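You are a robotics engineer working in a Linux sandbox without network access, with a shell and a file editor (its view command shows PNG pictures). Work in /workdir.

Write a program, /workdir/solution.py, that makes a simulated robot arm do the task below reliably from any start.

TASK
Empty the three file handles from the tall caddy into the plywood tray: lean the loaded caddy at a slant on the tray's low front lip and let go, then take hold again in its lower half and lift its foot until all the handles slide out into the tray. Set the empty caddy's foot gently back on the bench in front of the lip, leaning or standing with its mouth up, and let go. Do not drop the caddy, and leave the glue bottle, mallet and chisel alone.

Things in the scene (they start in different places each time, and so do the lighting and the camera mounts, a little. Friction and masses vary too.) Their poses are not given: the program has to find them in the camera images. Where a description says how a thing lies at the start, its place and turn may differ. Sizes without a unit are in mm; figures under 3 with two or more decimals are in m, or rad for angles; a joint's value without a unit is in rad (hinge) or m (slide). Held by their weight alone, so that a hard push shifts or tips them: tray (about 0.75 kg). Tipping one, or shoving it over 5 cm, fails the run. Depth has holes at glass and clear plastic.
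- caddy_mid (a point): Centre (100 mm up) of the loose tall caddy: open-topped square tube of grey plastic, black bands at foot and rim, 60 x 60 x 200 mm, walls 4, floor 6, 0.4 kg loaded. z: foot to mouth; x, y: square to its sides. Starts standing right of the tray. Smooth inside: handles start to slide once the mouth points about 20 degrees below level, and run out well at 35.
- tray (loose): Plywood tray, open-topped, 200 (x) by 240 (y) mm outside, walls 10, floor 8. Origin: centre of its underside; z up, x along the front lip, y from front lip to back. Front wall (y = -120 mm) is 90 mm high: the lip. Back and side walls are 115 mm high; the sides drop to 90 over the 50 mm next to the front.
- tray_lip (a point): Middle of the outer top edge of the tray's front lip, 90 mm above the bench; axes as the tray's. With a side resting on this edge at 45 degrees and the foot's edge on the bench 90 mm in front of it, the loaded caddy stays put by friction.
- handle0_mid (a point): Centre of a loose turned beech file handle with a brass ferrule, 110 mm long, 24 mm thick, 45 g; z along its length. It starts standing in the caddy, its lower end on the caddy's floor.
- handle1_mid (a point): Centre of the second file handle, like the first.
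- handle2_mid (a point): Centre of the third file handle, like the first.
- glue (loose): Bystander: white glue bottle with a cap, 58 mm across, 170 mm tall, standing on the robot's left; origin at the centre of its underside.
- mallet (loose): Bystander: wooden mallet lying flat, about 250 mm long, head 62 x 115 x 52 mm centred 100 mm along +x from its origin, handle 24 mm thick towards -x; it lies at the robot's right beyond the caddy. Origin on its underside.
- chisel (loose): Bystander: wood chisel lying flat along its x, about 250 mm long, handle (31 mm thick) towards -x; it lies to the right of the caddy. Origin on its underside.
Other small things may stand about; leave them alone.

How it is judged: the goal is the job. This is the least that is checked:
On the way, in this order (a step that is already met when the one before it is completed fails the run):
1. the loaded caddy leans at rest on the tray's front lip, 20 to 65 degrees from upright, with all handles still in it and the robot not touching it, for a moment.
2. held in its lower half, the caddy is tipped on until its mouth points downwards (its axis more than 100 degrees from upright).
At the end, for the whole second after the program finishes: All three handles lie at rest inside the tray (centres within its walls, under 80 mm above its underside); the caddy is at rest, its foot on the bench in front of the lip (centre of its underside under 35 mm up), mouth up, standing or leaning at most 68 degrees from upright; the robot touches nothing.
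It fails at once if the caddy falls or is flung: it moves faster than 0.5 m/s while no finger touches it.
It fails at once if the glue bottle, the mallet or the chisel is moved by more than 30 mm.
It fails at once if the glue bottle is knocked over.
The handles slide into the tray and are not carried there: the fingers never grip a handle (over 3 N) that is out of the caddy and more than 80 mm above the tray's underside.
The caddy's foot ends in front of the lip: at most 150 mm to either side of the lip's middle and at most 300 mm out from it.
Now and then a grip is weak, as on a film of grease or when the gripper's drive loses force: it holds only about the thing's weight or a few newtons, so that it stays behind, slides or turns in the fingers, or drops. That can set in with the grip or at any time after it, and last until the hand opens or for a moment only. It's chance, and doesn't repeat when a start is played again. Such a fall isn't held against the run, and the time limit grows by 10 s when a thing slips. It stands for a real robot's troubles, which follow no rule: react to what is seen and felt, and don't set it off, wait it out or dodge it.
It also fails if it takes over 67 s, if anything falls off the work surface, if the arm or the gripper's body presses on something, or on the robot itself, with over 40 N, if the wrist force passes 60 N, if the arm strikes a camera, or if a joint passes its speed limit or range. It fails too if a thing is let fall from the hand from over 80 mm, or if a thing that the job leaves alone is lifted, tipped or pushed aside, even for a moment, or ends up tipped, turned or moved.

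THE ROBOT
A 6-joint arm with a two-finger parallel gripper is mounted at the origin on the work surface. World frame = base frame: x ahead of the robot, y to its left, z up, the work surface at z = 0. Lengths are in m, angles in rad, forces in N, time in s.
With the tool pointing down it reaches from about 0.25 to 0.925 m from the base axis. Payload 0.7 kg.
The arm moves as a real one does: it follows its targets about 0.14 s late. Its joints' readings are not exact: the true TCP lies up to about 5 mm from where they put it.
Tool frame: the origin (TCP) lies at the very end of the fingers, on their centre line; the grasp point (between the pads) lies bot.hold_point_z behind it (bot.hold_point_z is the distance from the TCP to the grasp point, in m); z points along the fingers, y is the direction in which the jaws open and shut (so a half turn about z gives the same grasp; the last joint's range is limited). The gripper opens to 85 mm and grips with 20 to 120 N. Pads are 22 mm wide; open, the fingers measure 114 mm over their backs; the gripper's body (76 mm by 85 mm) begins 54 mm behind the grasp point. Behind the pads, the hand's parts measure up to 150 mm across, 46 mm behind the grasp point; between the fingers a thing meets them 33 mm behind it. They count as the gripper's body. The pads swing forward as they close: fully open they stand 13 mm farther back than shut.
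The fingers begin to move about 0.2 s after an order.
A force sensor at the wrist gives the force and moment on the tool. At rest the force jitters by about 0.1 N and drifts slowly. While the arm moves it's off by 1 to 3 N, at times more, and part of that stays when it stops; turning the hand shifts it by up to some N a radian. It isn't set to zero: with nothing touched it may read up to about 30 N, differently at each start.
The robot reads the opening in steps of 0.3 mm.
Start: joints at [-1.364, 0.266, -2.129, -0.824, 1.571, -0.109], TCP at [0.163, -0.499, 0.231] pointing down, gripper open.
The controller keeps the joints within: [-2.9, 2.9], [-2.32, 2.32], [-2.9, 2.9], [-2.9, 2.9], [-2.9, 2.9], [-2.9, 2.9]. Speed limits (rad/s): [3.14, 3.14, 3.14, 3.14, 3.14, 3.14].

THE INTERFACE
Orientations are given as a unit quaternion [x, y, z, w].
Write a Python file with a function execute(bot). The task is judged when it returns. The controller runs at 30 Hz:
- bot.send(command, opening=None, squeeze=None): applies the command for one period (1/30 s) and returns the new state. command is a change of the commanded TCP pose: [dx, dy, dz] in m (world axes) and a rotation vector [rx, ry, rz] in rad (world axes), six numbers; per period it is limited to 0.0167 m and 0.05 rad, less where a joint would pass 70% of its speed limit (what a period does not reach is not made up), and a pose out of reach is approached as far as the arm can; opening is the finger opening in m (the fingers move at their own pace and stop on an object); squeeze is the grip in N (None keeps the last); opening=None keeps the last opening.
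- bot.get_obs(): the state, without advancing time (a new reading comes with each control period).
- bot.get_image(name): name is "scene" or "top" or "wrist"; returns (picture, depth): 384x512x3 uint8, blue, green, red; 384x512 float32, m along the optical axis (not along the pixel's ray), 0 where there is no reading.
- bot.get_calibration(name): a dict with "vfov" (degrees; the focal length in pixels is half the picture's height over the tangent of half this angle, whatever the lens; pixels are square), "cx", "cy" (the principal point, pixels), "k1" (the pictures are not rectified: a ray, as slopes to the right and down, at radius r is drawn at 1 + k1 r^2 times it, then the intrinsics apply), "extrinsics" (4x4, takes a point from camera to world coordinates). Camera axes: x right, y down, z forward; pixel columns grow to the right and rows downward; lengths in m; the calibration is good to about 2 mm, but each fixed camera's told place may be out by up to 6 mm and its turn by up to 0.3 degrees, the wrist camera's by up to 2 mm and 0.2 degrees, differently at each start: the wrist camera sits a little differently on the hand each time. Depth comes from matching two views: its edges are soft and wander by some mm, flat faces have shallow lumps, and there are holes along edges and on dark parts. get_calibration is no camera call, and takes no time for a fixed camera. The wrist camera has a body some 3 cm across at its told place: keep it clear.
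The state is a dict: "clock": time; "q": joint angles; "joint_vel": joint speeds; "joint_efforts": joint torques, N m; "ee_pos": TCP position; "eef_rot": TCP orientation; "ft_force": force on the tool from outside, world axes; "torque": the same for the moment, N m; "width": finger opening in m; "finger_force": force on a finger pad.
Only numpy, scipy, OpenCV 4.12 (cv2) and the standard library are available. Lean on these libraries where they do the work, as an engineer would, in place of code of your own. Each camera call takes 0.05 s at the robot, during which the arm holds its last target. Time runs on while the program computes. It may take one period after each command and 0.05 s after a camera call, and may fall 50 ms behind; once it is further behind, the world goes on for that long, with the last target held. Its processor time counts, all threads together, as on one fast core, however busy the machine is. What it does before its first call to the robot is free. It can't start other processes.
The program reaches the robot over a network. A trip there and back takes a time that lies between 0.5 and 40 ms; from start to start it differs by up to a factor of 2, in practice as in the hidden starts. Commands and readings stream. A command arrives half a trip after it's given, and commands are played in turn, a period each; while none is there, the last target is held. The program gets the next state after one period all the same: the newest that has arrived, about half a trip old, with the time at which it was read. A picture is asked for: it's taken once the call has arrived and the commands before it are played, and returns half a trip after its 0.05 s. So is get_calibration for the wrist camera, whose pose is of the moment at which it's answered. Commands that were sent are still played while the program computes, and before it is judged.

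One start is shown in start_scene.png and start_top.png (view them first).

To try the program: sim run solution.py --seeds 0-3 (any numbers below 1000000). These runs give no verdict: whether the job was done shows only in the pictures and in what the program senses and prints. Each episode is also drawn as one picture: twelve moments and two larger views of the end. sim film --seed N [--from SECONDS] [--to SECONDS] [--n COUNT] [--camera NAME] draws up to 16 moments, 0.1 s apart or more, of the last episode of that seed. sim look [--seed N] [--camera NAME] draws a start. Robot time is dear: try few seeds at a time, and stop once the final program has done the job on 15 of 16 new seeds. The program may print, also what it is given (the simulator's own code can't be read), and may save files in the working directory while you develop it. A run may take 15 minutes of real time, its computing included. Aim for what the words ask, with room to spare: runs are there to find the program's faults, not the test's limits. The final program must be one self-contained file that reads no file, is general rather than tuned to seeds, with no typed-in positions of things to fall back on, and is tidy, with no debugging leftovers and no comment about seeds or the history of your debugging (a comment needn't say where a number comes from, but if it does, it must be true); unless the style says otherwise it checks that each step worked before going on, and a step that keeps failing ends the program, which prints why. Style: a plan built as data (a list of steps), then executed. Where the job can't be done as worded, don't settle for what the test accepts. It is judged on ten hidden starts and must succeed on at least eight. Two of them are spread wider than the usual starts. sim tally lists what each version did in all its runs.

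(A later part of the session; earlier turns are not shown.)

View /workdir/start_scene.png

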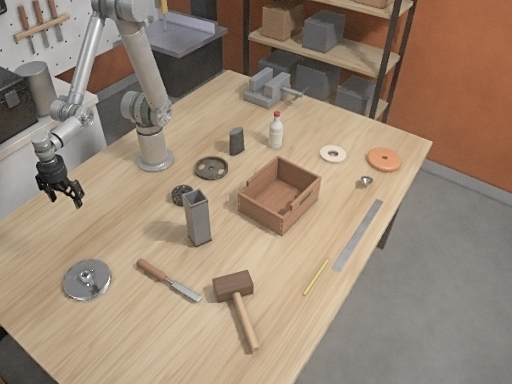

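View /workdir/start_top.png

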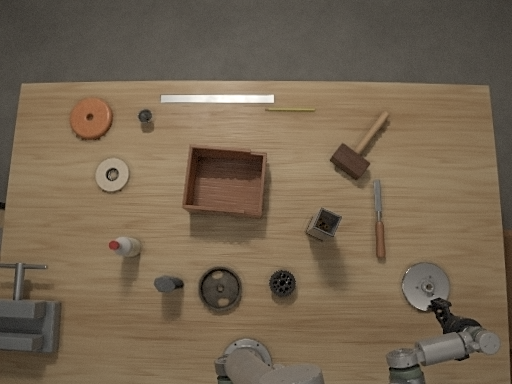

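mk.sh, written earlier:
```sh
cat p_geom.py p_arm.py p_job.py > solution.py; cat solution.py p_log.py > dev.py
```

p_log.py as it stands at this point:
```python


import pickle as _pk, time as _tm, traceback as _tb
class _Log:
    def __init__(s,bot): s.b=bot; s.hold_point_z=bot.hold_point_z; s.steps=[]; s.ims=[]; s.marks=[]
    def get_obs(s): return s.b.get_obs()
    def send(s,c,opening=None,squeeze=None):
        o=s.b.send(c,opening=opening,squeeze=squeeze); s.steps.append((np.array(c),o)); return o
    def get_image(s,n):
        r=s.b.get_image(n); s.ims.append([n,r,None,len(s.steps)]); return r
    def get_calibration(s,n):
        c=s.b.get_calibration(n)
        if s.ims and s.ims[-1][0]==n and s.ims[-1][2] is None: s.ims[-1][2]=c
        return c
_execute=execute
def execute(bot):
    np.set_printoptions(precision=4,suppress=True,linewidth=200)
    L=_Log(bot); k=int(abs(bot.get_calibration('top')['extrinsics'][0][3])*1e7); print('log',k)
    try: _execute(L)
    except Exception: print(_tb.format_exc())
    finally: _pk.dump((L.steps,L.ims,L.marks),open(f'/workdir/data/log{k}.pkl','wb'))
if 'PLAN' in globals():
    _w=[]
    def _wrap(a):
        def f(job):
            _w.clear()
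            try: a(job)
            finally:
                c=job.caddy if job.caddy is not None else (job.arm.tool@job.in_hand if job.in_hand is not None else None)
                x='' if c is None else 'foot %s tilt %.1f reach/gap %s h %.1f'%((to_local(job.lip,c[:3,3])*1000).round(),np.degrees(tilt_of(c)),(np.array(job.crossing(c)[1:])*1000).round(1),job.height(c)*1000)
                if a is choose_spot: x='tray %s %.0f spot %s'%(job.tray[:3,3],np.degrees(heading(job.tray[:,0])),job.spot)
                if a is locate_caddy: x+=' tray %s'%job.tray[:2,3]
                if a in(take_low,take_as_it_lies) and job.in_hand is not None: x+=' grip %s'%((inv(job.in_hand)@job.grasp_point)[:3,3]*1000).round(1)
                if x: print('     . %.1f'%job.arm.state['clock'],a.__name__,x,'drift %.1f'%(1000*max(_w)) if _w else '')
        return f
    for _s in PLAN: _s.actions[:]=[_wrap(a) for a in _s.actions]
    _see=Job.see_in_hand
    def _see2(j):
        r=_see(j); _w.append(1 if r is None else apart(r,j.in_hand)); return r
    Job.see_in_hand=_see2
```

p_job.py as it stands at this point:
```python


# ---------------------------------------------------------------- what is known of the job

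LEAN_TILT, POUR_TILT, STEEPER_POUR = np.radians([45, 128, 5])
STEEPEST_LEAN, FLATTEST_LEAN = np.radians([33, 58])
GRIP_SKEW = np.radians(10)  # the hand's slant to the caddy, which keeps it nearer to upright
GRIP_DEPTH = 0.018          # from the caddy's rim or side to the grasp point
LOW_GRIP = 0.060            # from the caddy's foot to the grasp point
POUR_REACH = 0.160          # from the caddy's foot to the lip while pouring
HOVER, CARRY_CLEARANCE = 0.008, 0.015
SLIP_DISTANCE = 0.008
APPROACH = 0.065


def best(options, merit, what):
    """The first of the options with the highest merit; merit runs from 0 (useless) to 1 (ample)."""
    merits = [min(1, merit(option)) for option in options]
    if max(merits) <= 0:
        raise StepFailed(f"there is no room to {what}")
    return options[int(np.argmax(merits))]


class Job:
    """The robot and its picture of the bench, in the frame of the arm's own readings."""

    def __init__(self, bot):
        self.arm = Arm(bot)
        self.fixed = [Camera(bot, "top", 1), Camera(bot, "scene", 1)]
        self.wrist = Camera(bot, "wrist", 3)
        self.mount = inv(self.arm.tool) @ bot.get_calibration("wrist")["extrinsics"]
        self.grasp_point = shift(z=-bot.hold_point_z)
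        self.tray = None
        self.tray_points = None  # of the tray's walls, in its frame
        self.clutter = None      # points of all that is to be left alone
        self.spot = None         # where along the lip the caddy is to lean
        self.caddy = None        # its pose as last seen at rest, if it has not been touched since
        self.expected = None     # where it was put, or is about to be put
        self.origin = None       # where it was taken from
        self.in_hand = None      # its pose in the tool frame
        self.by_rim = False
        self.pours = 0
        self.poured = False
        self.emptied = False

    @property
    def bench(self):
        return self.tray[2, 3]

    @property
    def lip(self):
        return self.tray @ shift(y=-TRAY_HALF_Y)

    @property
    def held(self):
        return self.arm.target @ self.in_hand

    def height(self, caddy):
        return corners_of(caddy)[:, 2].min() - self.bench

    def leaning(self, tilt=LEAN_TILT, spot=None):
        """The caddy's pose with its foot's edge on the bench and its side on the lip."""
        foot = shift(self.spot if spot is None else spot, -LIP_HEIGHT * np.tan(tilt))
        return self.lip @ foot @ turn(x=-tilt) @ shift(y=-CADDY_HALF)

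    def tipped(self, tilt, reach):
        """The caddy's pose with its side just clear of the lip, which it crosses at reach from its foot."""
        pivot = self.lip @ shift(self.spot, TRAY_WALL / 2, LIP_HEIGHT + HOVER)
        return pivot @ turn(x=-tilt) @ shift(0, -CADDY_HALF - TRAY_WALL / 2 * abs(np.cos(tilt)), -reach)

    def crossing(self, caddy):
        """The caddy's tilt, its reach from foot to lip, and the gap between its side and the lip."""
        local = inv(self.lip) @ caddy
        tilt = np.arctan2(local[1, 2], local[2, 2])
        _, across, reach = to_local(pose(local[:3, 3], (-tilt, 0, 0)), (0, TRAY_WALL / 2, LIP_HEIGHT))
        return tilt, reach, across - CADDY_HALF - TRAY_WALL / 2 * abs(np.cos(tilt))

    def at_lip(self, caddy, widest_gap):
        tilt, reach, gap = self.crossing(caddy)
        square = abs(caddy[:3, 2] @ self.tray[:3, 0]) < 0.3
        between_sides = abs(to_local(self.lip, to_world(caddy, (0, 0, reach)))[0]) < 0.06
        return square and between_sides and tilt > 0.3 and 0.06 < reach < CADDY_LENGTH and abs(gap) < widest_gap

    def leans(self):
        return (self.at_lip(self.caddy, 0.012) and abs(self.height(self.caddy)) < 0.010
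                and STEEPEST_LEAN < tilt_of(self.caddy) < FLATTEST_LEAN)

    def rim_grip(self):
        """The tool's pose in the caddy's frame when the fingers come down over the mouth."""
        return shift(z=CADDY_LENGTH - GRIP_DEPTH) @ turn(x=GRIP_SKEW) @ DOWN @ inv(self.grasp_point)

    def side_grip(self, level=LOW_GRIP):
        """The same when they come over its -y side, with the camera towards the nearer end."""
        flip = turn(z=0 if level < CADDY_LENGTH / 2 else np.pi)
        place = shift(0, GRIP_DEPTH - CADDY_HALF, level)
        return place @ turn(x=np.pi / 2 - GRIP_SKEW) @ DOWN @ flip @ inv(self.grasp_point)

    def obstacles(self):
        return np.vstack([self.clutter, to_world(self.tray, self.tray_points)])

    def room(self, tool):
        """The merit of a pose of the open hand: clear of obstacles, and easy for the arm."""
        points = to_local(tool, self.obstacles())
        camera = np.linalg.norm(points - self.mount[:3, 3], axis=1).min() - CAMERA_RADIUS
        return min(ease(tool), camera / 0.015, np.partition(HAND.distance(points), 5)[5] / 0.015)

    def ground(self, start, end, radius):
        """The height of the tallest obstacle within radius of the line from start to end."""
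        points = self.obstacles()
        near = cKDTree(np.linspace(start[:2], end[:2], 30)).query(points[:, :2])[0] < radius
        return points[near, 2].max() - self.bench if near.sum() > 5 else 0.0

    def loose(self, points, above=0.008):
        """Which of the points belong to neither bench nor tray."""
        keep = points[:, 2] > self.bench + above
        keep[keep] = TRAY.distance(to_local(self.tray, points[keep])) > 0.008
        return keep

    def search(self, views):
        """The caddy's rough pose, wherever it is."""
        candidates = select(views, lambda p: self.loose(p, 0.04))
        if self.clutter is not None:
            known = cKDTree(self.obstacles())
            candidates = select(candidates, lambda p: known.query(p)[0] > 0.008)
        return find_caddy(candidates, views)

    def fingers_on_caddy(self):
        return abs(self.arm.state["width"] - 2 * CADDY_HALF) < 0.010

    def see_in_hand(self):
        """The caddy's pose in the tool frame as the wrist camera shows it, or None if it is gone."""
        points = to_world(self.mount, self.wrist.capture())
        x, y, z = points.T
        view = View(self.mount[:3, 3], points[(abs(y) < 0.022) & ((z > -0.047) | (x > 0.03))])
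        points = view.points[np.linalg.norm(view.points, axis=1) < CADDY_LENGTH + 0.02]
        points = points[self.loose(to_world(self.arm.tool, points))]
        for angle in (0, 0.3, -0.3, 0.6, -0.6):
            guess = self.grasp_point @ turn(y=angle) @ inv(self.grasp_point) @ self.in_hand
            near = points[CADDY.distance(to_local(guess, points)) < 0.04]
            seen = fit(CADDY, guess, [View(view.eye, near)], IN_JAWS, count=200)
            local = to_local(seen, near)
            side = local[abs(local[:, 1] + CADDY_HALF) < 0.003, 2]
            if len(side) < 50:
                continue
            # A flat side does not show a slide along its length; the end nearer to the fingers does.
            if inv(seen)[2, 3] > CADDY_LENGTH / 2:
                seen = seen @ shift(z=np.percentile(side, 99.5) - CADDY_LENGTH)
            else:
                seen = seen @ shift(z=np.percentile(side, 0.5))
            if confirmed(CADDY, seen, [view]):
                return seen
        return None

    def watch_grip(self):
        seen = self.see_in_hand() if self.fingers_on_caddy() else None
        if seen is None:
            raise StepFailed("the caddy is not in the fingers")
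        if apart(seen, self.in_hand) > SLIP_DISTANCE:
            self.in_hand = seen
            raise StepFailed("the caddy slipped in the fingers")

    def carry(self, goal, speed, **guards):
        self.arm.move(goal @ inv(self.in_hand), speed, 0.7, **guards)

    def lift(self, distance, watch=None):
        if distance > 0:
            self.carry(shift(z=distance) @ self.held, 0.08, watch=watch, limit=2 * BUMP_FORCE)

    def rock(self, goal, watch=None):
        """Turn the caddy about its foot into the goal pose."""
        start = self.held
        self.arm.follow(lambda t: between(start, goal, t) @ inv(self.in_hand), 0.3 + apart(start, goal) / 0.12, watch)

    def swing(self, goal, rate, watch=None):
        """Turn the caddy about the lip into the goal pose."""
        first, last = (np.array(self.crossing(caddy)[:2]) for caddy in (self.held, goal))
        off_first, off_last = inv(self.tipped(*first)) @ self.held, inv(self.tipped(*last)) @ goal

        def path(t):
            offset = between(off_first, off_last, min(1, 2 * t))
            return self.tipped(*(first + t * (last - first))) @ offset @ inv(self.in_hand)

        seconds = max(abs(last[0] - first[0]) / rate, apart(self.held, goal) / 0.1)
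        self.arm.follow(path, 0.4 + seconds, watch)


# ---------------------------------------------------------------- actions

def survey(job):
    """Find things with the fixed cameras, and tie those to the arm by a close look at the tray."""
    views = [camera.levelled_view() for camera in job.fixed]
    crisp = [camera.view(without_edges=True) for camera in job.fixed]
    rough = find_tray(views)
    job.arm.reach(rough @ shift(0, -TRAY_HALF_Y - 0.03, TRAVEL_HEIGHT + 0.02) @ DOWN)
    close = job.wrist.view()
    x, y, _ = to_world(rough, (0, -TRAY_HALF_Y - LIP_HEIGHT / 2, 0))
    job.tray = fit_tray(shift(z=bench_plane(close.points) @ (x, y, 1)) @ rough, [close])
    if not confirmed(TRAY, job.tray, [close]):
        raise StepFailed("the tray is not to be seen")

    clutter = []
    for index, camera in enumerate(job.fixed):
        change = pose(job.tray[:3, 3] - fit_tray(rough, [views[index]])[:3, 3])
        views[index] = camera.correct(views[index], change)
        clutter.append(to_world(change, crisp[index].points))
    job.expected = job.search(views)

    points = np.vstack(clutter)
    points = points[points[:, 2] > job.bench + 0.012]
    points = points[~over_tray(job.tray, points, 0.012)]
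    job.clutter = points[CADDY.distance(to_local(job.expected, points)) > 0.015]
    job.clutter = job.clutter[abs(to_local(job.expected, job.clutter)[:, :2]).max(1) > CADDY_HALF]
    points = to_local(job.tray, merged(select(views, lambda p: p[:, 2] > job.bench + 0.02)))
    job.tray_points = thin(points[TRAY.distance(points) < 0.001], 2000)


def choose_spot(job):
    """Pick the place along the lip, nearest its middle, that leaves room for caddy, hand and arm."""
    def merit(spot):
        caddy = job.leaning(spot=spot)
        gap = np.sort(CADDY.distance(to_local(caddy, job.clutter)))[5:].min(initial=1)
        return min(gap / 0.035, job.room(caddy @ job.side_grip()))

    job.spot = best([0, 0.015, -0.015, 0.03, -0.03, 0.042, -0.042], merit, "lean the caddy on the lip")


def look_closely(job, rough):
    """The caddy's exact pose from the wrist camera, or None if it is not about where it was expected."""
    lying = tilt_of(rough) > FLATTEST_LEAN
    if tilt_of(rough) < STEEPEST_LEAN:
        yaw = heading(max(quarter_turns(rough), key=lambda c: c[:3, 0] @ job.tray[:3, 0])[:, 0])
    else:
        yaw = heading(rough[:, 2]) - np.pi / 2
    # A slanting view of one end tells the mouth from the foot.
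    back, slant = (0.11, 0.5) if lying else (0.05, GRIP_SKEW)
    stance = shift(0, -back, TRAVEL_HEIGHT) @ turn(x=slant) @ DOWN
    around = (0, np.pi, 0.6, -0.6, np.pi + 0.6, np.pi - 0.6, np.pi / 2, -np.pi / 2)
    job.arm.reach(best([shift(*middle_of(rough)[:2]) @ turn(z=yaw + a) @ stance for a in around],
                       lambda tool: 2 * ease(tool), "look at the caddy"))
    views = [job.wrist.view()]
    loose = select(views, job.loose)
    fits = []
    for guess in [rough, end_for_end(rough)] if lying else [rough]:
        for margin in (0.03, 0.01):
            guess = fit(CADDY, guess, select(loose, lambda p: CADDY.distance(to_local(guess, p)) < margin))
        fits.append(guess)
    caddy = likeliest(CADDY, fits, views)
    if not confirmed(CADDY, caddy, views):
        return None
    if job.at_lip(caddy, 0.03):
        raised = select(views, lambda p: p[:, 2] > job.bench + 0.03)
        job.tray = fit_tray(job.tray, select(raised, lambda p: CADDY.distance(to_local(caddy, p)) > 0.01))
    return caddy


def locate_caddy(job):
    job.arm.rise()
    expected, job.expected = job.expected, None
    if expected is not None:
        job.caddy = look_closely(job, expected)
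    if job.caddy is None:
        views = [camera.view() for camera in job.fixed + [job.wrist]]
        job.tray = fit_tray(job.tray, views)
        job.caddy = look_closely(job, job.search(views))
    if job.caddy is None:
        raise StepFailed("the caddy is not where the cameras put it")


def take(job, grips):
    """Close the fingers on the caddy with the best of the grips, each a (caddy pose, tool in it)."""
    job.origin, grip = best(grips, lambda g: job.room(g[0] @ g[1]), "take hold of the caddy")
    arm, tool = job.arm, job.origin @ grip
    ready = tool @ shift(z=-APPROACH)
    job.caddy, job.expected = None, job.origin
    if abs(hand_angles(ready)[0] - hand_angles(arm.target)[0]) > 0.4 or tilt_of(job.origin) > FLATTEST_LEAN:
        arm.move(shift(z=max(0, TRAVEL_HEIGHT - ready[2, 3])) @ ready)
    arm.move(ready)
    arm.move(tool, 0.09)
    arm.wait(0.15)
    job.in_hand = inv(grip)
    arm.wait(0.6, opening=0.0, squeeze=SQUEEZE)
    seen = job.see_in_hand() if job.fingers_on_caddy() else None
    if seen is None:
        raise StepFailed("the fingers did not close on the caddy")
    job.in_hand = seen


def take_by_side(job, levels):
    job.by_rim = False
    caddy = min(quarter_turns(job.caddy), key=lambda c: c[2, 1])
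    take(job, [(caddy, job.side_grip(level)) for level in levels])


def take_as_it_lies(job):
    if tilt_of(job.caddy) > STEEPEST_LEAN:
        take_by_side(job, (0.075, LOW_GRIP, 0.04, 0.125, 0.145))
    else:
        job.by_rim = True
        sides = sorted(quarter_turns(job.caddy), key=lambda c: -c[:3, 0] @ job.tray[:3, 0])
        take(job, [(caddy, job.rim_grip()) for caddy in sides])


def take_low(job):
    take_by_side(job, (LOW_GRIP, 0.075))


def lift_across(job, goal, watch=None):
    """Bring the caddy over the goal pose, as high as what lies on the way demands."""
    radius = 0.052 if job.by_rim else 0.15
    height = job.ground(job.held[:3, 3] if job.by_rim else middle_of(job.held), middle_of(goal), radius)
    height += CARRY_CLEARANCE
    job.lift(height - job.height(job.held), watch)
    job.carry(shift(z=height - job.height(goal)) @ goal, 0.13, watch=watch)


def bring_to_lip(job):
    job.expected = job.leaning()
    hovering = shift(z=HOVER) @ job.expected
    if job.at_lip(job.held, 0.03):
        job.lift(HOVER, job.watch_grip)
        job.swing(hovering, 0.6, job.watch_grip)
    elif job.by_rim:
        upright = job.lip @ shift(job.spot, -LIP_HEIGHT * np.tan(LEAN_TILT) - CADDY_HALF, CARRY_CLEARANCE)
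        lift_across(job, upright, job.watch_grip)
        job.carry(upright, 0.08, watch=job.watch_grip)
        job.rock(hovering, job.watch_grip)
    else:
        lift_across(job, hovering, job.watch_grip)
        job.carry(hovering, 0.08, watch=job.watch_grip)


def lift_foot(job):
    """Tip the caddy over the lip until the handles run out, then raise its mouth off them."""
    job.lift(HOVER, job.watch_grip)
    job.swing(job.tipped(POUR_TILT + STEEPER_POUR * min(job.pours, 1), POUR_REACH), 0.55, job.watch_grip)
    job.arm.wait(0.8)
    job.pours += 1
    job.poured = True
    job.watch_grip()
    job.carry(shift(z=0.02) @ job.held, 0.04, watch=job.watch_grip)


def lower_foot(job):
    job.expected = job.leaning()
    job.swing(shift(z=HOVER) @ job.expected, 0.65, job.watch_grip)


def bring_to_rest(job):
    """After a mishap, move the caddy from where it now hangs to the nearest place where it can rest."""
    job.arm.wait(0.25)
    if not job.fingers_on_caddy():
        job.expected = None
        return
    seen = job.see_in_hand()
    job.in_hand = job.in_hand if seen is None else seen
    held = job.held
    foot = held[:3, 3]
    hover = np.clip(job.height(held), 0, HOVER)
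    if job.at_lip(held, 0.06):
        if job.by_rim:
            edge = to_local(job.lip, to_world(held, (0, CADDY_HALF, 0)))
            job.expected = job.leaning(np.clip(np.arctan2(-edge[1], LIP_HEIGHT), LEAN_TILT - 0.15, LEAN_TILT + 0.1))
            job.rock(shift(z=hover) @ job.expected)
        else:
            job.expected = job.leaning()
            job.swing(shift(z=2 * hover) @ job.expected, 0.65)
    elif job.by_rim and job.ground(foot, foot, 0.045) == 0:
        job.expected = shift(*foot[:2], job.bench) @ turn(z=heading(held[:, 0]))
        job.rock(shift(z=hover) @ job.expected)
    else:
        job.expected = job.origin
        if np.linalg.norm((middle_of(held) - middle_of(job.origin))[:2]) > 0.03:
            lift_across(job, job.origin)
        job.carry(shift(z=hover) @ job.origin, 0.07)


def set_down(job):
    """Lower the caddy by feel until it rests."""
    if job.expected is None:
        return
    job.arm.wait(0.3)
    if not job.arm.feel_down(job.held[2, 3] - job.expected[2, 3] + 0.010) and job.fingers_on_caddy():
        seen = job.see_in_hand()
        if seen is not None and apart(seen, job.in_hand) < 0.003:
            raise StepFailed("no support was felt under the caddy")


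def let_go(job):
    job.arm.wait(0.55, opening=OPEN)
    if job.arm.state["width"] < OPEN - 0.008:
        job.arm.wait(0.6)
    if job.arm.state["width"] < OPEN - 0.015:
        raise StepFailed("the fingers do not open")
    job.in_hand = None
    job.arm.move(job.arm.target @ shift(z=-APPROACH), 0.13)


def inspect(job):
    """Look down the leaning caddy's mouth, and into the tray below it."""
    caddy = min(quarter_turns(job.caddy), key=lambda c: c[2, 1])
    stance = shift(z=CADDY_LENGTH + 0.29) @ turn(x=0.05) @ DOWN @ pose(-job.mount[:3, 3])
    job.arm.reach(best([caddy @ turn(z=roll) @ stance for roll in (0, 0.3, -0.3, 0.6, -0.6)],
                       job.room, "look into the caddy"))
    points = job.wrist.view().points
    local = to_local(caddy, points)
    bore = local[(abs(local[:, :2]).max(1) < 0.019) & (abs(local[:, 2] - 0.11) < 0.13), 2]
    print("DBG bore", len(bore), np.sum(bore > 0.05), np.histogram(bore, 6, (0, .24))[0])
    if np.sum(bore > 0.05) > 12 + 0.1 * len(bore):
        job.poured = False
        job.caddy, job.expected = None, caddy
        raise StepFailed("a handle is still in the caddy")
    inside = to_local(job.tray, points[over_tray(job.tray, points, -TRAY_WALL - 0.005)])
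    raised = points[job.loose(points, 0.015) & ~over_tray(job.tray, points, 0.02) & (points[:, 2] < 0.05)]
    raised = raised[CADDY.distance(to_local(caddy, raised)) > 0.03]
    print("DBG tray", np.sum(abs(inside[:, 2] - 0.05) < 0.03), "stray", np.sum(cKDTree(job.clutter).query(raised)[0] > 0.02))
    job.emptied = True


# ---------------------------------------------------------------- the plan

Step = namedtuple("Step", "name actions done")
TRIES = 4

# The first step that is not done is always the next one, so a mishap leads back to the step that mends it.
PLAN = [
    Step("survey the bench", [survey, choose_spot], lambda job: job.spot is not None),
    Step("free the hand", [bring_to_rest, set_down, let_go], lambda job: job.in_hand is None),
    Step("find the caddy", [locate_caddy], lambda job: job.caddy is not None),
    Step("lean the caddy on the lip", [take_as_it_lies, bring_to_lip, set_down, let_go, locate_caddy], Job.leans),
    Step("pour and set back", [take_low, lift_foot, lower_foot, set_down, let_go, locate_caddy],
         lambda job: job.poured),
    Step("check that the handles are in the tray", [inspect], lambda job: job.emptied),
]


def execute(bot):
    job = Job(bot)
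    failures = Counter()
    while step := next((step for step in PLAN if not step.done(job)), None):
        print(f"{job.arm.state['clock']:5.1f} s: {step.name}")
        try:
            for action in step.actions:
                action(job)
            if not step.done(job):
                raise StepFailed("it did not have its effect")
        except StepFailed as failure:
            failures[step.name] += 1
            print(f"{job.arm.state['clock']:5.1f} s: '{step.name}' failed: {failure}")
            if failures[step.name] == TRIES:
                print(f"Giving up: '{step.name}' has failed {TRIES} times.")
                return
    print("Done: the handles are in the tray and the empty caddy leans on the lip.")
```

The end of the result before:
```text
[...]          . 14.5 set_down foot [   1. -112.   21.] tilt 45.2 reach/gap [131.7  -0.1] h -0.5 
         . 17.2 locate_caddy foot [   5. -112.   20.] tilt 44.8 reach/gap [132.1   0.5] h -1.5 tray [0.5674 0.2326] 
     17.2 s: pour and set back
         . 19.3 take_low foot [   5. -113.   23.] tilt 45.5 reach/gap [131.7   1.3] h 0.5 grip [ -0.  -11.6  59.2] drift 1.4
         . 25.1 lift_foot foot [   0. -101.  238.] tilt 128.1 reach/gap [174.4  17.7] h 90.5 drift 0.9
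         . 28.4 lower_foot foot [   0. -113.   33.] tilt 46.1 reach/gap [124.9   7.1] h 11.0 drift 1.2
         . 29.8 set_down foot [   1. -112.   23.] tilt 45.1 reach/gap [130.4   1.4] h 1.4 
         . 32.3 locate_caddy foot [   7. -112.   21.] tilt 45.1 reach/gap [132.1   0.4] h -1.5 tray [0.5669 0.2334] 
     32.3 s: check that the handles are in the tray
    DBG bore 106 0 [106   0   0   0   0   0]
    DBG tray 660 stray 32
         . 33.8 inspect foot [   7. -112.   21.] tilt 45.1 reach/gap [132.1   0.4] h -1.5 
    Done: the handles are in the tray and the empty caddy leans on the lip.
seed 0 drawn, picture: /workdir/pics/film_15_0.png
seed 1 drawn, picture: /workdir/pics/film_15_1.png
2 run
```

```bash
cd /workdir; rm data/log*; python3 - <<'E'
s=open('p_log.py').read()
s=s.replace("s.ims.append([n,r,None,len(s.steps)])","k=3 if n=='wrist' else 1; s.ims.append([n,(r[0][::k,::k].copy(),r[1][::k,::k].copy()),None,len(s.steps)])")
s=s.replace("    finally: _pk.dump","""    finally:
        weak=[(round(o['clock'],2),round(o['finger_force'])) for (c,o),(c2,p) in zip(L.steps[:-5],L.steps[5:]) if abs(o['width']-.06)<.003 and p['width']<.063 and o['finger_force']<45]
        print('weak',weak[:8],len(weak)); Q=np.array([o['q'] for c,o in L.steps]); print('qmax',abs(Q).max(0).round(2))
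        _pk.dump""")
open('p_log.py','w').write(s)
s=open('p_job.py').read()
s=s.replace("points = job.wrist.view().points","points = job.wrist.view(without_edges=True).points")
open('p_job.py','w').write(s)
E
sh mk.sh; sim run dev.py --seeds 2,4,7,8,10,11
```

View /workdir/pics/film_15_1.png

```text
seed 2: ran (32.62 s, 0.56 s of it while the program computed)
  peaks (forces smoothed over 0.04 s; joint_speed as a share of its limit): {'wrist_N': 9.17, 'joint_speed': 0.41}
  printed:
    log 3296172
      0.0 s: survey the bench
         . 3.2 choose_spot tray [0.6115 0.1374 0.0026] -14 spot -0.015 
      3.2 s: find the caddy
         . 4.7 locate_caddy foot [  -8. -132.    1.] tilt 0.6 reach/gap [ 87.7 103.3] h 0.7 tray [0.6115 0.1374] 
      4.7 s: lean the caddy on the lip
         . 6.6 take_as_it_lies foot [  -7. -133.    2.] tilt 0.5 reach/gap [ 87.2 103.8] h 1.4 grip [  0.    0.  182.5] drift 0.5
         . 10.4 bring_to_lip foot [ -14. -111.   31.] tilt 43.7 reach/gap [122.8   9.4] h 10.2 drift 0.9
         . 11.8 set_down foot [ -14. -112.   22.] tilt 45.1 reach/gap [130.6   0.6] h 0.7 
         . 14.5 locate_caddy foot [ -12. -111.   21.] tilt 44.2 reach/gap [130.5   1. ] h -0.3 tray [0.6115 0.1367] 
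     14.5 s: pour and set back
         . 16.7 take_low foot [ -11. -112.   23.] tilt 44.8 reach/gap [129.7   1.9] h 1.7 grip [ -0.  -11.6  59.2] drift 1.3
         . 22.6 lift_foot foot [ -15. -101.  238.] tilt 128.1 reach/gap [174.5  17.8] h 90.6 drift 1.1
         . 25.9 lower_foot foot [ -14. -113.   33.] tilt 46.1 reach/gap [124.4   7.1] h 11.3 drift 1.2
         . 27.1 set_down foot [ -14. -112.   23.] tilt 45.0 reach/gap [129.5   1.8] h 2.2 
         . 29.6 locate_caddy foot [ -12. -113.   21.] tilt 44.9 reach/gap [132.    1.2] h -1.0 tray [0.612 0.137] 
     29.6 s: check that the handles are in the tray
    DBG bore 109 0 [109   0   0   0   0   0]
    DBG tray 511 stray 14
         . 31.2 inspect foot [ -12. -113.   21.] tilt 44.9 reach/gap [132.    1.2] h -1.0 
    Done: the handles are in the tray and the empty caddy leans on the lip.
    weak [(6.38, 0), (16.47, 2)] 2
    qmax [1.36 0.75 2.29 1.27 2.18 2.4 ]
seed 4: ran (33.98 s, 0.51 s of it while the program computed)
  peaks (forces smoothed over 0.04 s; joint_speed as a share of its limit): {'wrist_N': 7.59, 'joint_speed': 0.45}
  printed:
    log 3192439
      0.0 s: survey the bench
         . 3.3 choose_spot tray [0.6045 0.1852 0.0034] -14 spot 0 
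      3.3 s: find the caddy
         . 5.2 locate_caddy foot [  64. -297.   -0.] tilt 1.1 reach/gap [ 89.8 266.8] h -1.2 tray [0.6045 0.1852] 
      5.2 s: lean the caddy on the lip
         . 7.1 take_as_it_lies foot [  65. -297.    0.] tilt 1.3 reach/gap [ 89.5 267.1] h -0.7 grip [ -0.   -0.1 182.7] drift 0.7
         . 11.6 bring_to_lip foot [   0. -111.   31.] tilt 43.7 reach/gap [123.2   9.4] h 9.9 drift 0.9
         . 13.1 set_down foot [   1. -112.   22.] tilt 45.1 reach/gap [131.    0.3] h 0.2 
         . 15.8 locate_caddy foot [  -4. -111.   19.] tilt 44.4 reach/gap [131.3  -0.2] h -1.8 tray [0.6044 0.1842] 
     15.8 s: pour and set back
         . 17.9 take_low foot [  -4. -110.   21.] tilt 44.9 reach/gap [130.3  -0.9] h -0.8 grip [ -0.  -13.4  59.2] drift 2.7
         . 23.8 lift_foot foot [   0. -101.  238.] tilt 128.1 reach/gap [174.4  17.6] h 90.5 drift 6.0
         . 27.1 lower_foot foot [   1. -113.   33.] tilt 46.1 reach/gap [124.3   7. ] h 11.2 drift 6.1
         . 28.5 set_down foot [   0. -111.   22.] tilt 45.0 reach/gap [130.4   0.6] h 0.7 
         . 31.0 locate_caddy foot [   3. -116.   21.] tilt 46.5 reach/gap [135.3   0. ] h -1.0 tray [0.6051 0.185 ] 
     31.0 s: check that the handles are in the tray
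    DBG bore 109 0 [109   0   0   0   0   0]
    DBG tray 727 stray 2
         . 32.6 inspect foot [   3. -116.   21.] tilt 46.5 reach/gap [135.3   0. ] h -1.0 
    Done: the handles are in the tray and the empty caddy leans on the lip.
    weak [(6.86, 0), (17.7, 1), (18.17, 44), (18.2, 44), (18.23, 44), (18.27, 44), (18.3, 44), (18.33, 44)] 10
    qmax [1.36 0.78 2.33 1.4  2.19 2.47]
seed 7: ran (33.4 s, 0.47 s of it while the program computed)
  peaks (forces smoothed over 0.04 s; joint_speed as a share of its limit): {'wrist_N': 7.94, 'joint_speed': 0.41}
  printed:
    log 3149841
      0.0 s: survey the bench
         . 3.3 choose_spot tray [0.6229 0.178  0.0046] -9 spot 0 
      3.3 s: find the caddy
         . 4.9 locate_caddy foot [-150. -177.   -1.] tilt 0.9 reach/gap [ 90.4 147.4] h -1.7 tray [0.6229 0.178 ] 
      4.9 s: lean the caddy on the lip
         . 6.8 take_as_it_lies foot [-149. -178.   -0.] tilt 0.9 reach/gap [ 90.1 147.9] h -1.0 grip [  0.   -0.1 182.6] drift 0.6
         . 11.0 bring_to_lip foot [   0. -111.   29.] tilt 43.9 reach/gap [124.3   8.2] h 8.7 drift 0.8
         . 12.6 set_down foot [   1. -112.   21.] tilt 45.2 reach/gap [131.5  -0.1] h -0.3 
         . 15.3 locate_caddy foot [  -2. -112.   20.] tilt 44.6 reach/gap [132.    0.6] h -1.4 tray [0.6225 0.1771] 
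     15.3 s: pour and set back
         . 17.4 take_low foot [  -2. -113.   21.] tilt 45.0 reach/gap [131.9   0.9] h -0.4 grip [  0.  -12.5  60.1] drift 1.4
         . 23.2 lift_foot foot [   0. -101.  238.] tilt 128.1 reach/gap [174.6  18. ] h 90.9 drift 1.2
         . 26.5 lower_foot foot [   1. -113.   33.] tilt 46.0 reach/gap [124.3   7.1] h 11.1 drift 1.3
         . 28.0 set_down foot [   0. -111.   22.] tilt 45.0 reach/gap [130.8   0.4] h 0.3 
         . 30.5 locate_caddy foot [   2. -113.   20.] tilt 44.9 reach/gap [132.5   0.6] h -1.1 tray [0.6231 0.1778] 
     30.5 s: check that the handles are in the tray
    DBG bore 101 0 [101   0   0   0   0   0]
    DBG tray 693 stray 1
         . 32.0 inspect foot [   2. -113.   20.] tilt 44.9 reach/gap [132.5   0.6] h -1.1 
    Done: the handles are in the tray and the empty caddy leans on the lip.
    weak [(6.65, 0), (17.24, 20)] 2
    qmax [1.36 0.77 2.54 1.38 2.18 2.35]
seed 8: ran (39.7 s, 0.44 s of it while the program computed)
  peaks (forces smoothed over 0.04 s; joint_speed as a share of its limit): {'wrist_N': 7.92, 'joint_speed': 0.43}
  printed:
    log 3501407
      0.0 s: survey the bench
         . 3.3 choose_spot tray [0.4139 0.2606 0.0027] 10 spot 0 
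      3.3 s: find the caddy
         . 5.2 locate_caddy foot [  54. -330.    1.] tilt 0.1 reach/gap [ 89.2 299.8] h 1.1 tray [0.4139 0.2606] 
      5.2 s: lean the caddy on the lip
         . 7.1 take_as_it_lies foot [  54. -330.    2.] tilt 0.1 reach/gap [ 88.  299.9] h 2.1 grip [ -0.   -0.5 182.2] drift 1.2
         . 17.5 bring_to_lip foot [  -1. -112.   29.] tilt 43.8 reach/gap [124.7   8.5] h 8.4 drift 0.7
         . 19.1 set_down foot [   1. -112.   21.] tilt 45.2 reach/gap [131.6   0.2] h -0.2 
         . 21.8 locate_caddy foot [   8. -112.   21.] tilt 44.9 reach/gap [131.   1.] h -0.9 tray [0.4144 0.2598] 
     21.8 s: pour and set back
         . 23.9 take_low foot [   8. -113.   23.] tilt 45.5 reach/gap [131.2   1.5] h 0.1 grip [  0.  -12.2  60.2] drift 1.4
         . 29.8 lift_foot foot [   0. -101.  239.] tilt 128.1 reach/gap [175.1  18.7] h 91.8 drift 3.3
         . 33.0 lower_foot foot [  -0. -113.   32.] tilt 46.1 reach/gap [125.1   6.4] h 10.3 drift 3.4
         . 34.3 set_down foot [   1. -112.   24.] tilt 45.1 reach/gap [129.6   2.3] h 2.5 
         . 36.8 locate_caddy foot [   5. -114.   21.] tilt 45.5 reach/gap [133.    0.8] h -1.0 tray [0.4137 0.2603] 
     36.8 s: check that the handles are in the tray
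    DBG bore 117 0 [117   0   0   0   0   0]
    DBG tray 733 stray 5
         . 38.3 inspect foot [   5. -114.   21.] tilt 45.5 reach/gap [133.    0.8] h -1.0 
    Done: the handles are in the tray and the empty caddy leans on the lip.
    weak [(6.94, 0), (23.71, 1)] 2
    qmax [1.36 0.65 2.47 1.37 2.14 2.39]
seed 10: ran (34.57 s, 0.49 s of it while the program computed)
  peaks (forces smoothed over 0.04 s; joint_speed as a share of its limit): {'wrist_N': 9.48, 'joint_speed': 0.49}
  printed:
    log 3549946
      0.0 s: survey the bench
         . 3.1 choose_spot tray [0.4818 0.2006 0.0026] -12 spot 0 
      3.1 s: find the caddy
         . 5.2 locate_caddy foot [  63. -365.    1.] tilt 1.2 reach/gap [ 84.7 336. ] h -0.1 tray [0.4818 0.2006] 
      5.2 s: lean the caddy on the lip
         . 7.1 take_as_it_lies foot [  63. -365.    1.] tilt 1.2 reach/gap [ 84.6 336.2] h 0.5 grip [ -0.   -0.8 182.6] drift 1.3
         . 12.2 bring_to_lip foot [   0. -111.   30.] tilt 43.8 reach/gap [123.6   8.8] h 9.3 drift 0.7
         . 13.8 set_down foot [   1. -112.   21.] tilt 45.2 reach/gap [131.9  -0.2] h -0.7 
         . 16.5 locate_caddy foot [   2. -111.   20.] tilt 44.5 reach/gap [131.6   0.3] h -1.4 tray [0.4817 0.1998] 
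     16.5 s: pour and set back
         . 18.6 take_low foot [   2. -112.   22.] tilt 45.4 reach/gap [131.3   0. ] h 0.1 grip [  0.  -12.4  59.3] drift 2.5
         . 24.4 lift_foot foot [   0. -101.  238.] tilt 128.1 reach/gap [174.9  18.3] h 91.3 drift 0.9
         . 27.7 lower_foot foot [   2. -113.   33.] tilt 46.1 reach/gap [124.7   7. ] h 10.8 drift 1.1
         . 29.1 set_down foot [   0. -111.   22.] tilt 45.0 reach/gap [130.6   0.3] h 0.4 
         . 31.6 locate_caddy foot [   5. -113.   20.] tilt 45.0 reach/gap [132.6   0.3] h -2.2 tray [0.4825 0.2002] 
     31.6 s: check that the handles are in the tray
    DBG bore 106 0 [106   0   0   0   0   0]
    DBG tray 525 stray 8
         . 33.2 inspect foot [   5. -113.   20.] tilt 45.0 reach/gap [132.6   0.3] h -2.2 
    Done: the handles are in the tray and the empty caddy leans on the lip.
    weak [(6.94, 5), (18.43, 8)] 2
    qmax [1.36 0.75 2.55 1.63 2.18 2.54]
seed 11: ran (38.6 s, 0.52 s of it while the program computed)
  peaks (forces smoothed over 0.04 s; joint_speed as a share of its limit): {'wrist_N': 8.36, 'joint_speed': 0.42}
  printed:
    log 3251495
      0.0 s: survey the bench
         . 3.1 choose_spot tray [0.628  0.1126 0.0027] -16 spot 0 
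      3.1 s: find the caddy
         . 4.5 locate_caddy foot [-114. -110.   -0.] tilt 0.6 reach/gap [89.3 81.1] h -0.5 tray [0.628  0.1126] 
      4.5 s: lean the caddy on the lip
         . 6.5 take_as_it_lies foot [-113. -111.    1.] tilt 0.6 reach/gap [88.9 81.5] h 0.2 grip [  0.   -0.3 182.6] drift 0.7
         . 7.1 bring_to_lip foot [-116. -111.    2.] tilt 0.4 reach/gap [87.6 81.2] h 1.6 drift 12.6
      7.1 s: 'lean the caddy on the lip' failed: the caddy slipped in the fingers
      7.1 s: free the hand
         . 7.9 bring_to_rest foot [-110. -111.    4.] tilt 0.3 reach/gap [86.1 81.4] h 3.4 drift 0.4
         . 8.6 set_down foot [-109. -111.    1.] tilt 0.1 reach/gap [88.8 81. ] h 1.3 
      9.7 s: find the caddy
         . 10.7 locate_caddy foot [-111. -110.   -0.] tilt 0.5 reach/gap [89.4 80.8] h -0.5 tray [0.628  0.1126] 
     10.7 s: lean the caddy on the lip
         . 12.6 take_as_it_lies foot [-110. -111.    1.] tilt 0.5 reach/gap [88.6 81.3] h 0.4 grip [  0.    0.  182.3] drift 0.3
         . 16.4 bring_to_lip foot [   0. -111.   29.] tilt 43.8 reach/gap [124.2   8.4] h 8.7 drift 0.8
         . 17.9 set_down foot [   1. -112.   22.] tilt 45.1 reach/gap [130.7   0.6] h 0.6 
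         . 20.6 locate_caddy foot [   4. -111.   20.] tilt 44.0 reach/gap [130.5   1.1] h -0.6 tray [0.6277 0.112 ] 
     20.6 s: pour and set back
         . 22.7 take_low foot [   4. -111.   23.] tilt 44.6 reach/gap [128.8   1.9] h 2.0 grip [  0.  -11.7  58.3] drift 2.1
         . 28.6 lift_foot foot [   0. -101.  238.] tilt 128.1 reach/gap [174.4  17.6] h 90.5 drift 0.7
         . 31.9 lower_foot foot [   1. -113.   33.] tilt 46.1 reach/gap [124.2   7.2] h 11.5 drift 1.5
         . 33.2 set_down foot [   0. -111.   23.] tilt 45.0 reach/gap [129.5   1.6] h 2.1 
         . 35.7 locate_caddy foot [  -4. -113.   21.] tilt 45.1 reach/gap [132.6   1.1] h -0.4 tray [0.6282 0.1126] 
     35.7 s: check that the handles are in the tray
    DBG bore 99 0 [99  0  0  0  0  0]
    DBG tray 504 stray 18
         . 37.2 inspect foot [  -4. -113.   21.] tilt 45.1 reach/gap [132.6   1.1] h -0.4 
    Done: the handles are in the tray and the empty caddy leans on the lip.
    weak [(6.26, 1), (6.56, 21), (6.59, 16), (6.62, 15), (6.72, 14), (6.76, 15), (6.79, 15), (6.83, 13)] 15
    qmax [1.36 0.77 2.45 1.26 2.19 2.38]
seed 2 drawn, picture: /workdir/pics/film_21_2.png
seed 4 drawn, picture: /workdir/pics/film_21_4.png
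seed 7 drawn, picture: /workdir/pics/film_21_7.png
seed 8 drawn, picture: /workdir/pics/film_21_8.png
seed 10 drawn, picture: /workdir/pics/film_21_10.png
seed 11 drawn, picture: /workdir/pics/film_21_11.png
6 run
```

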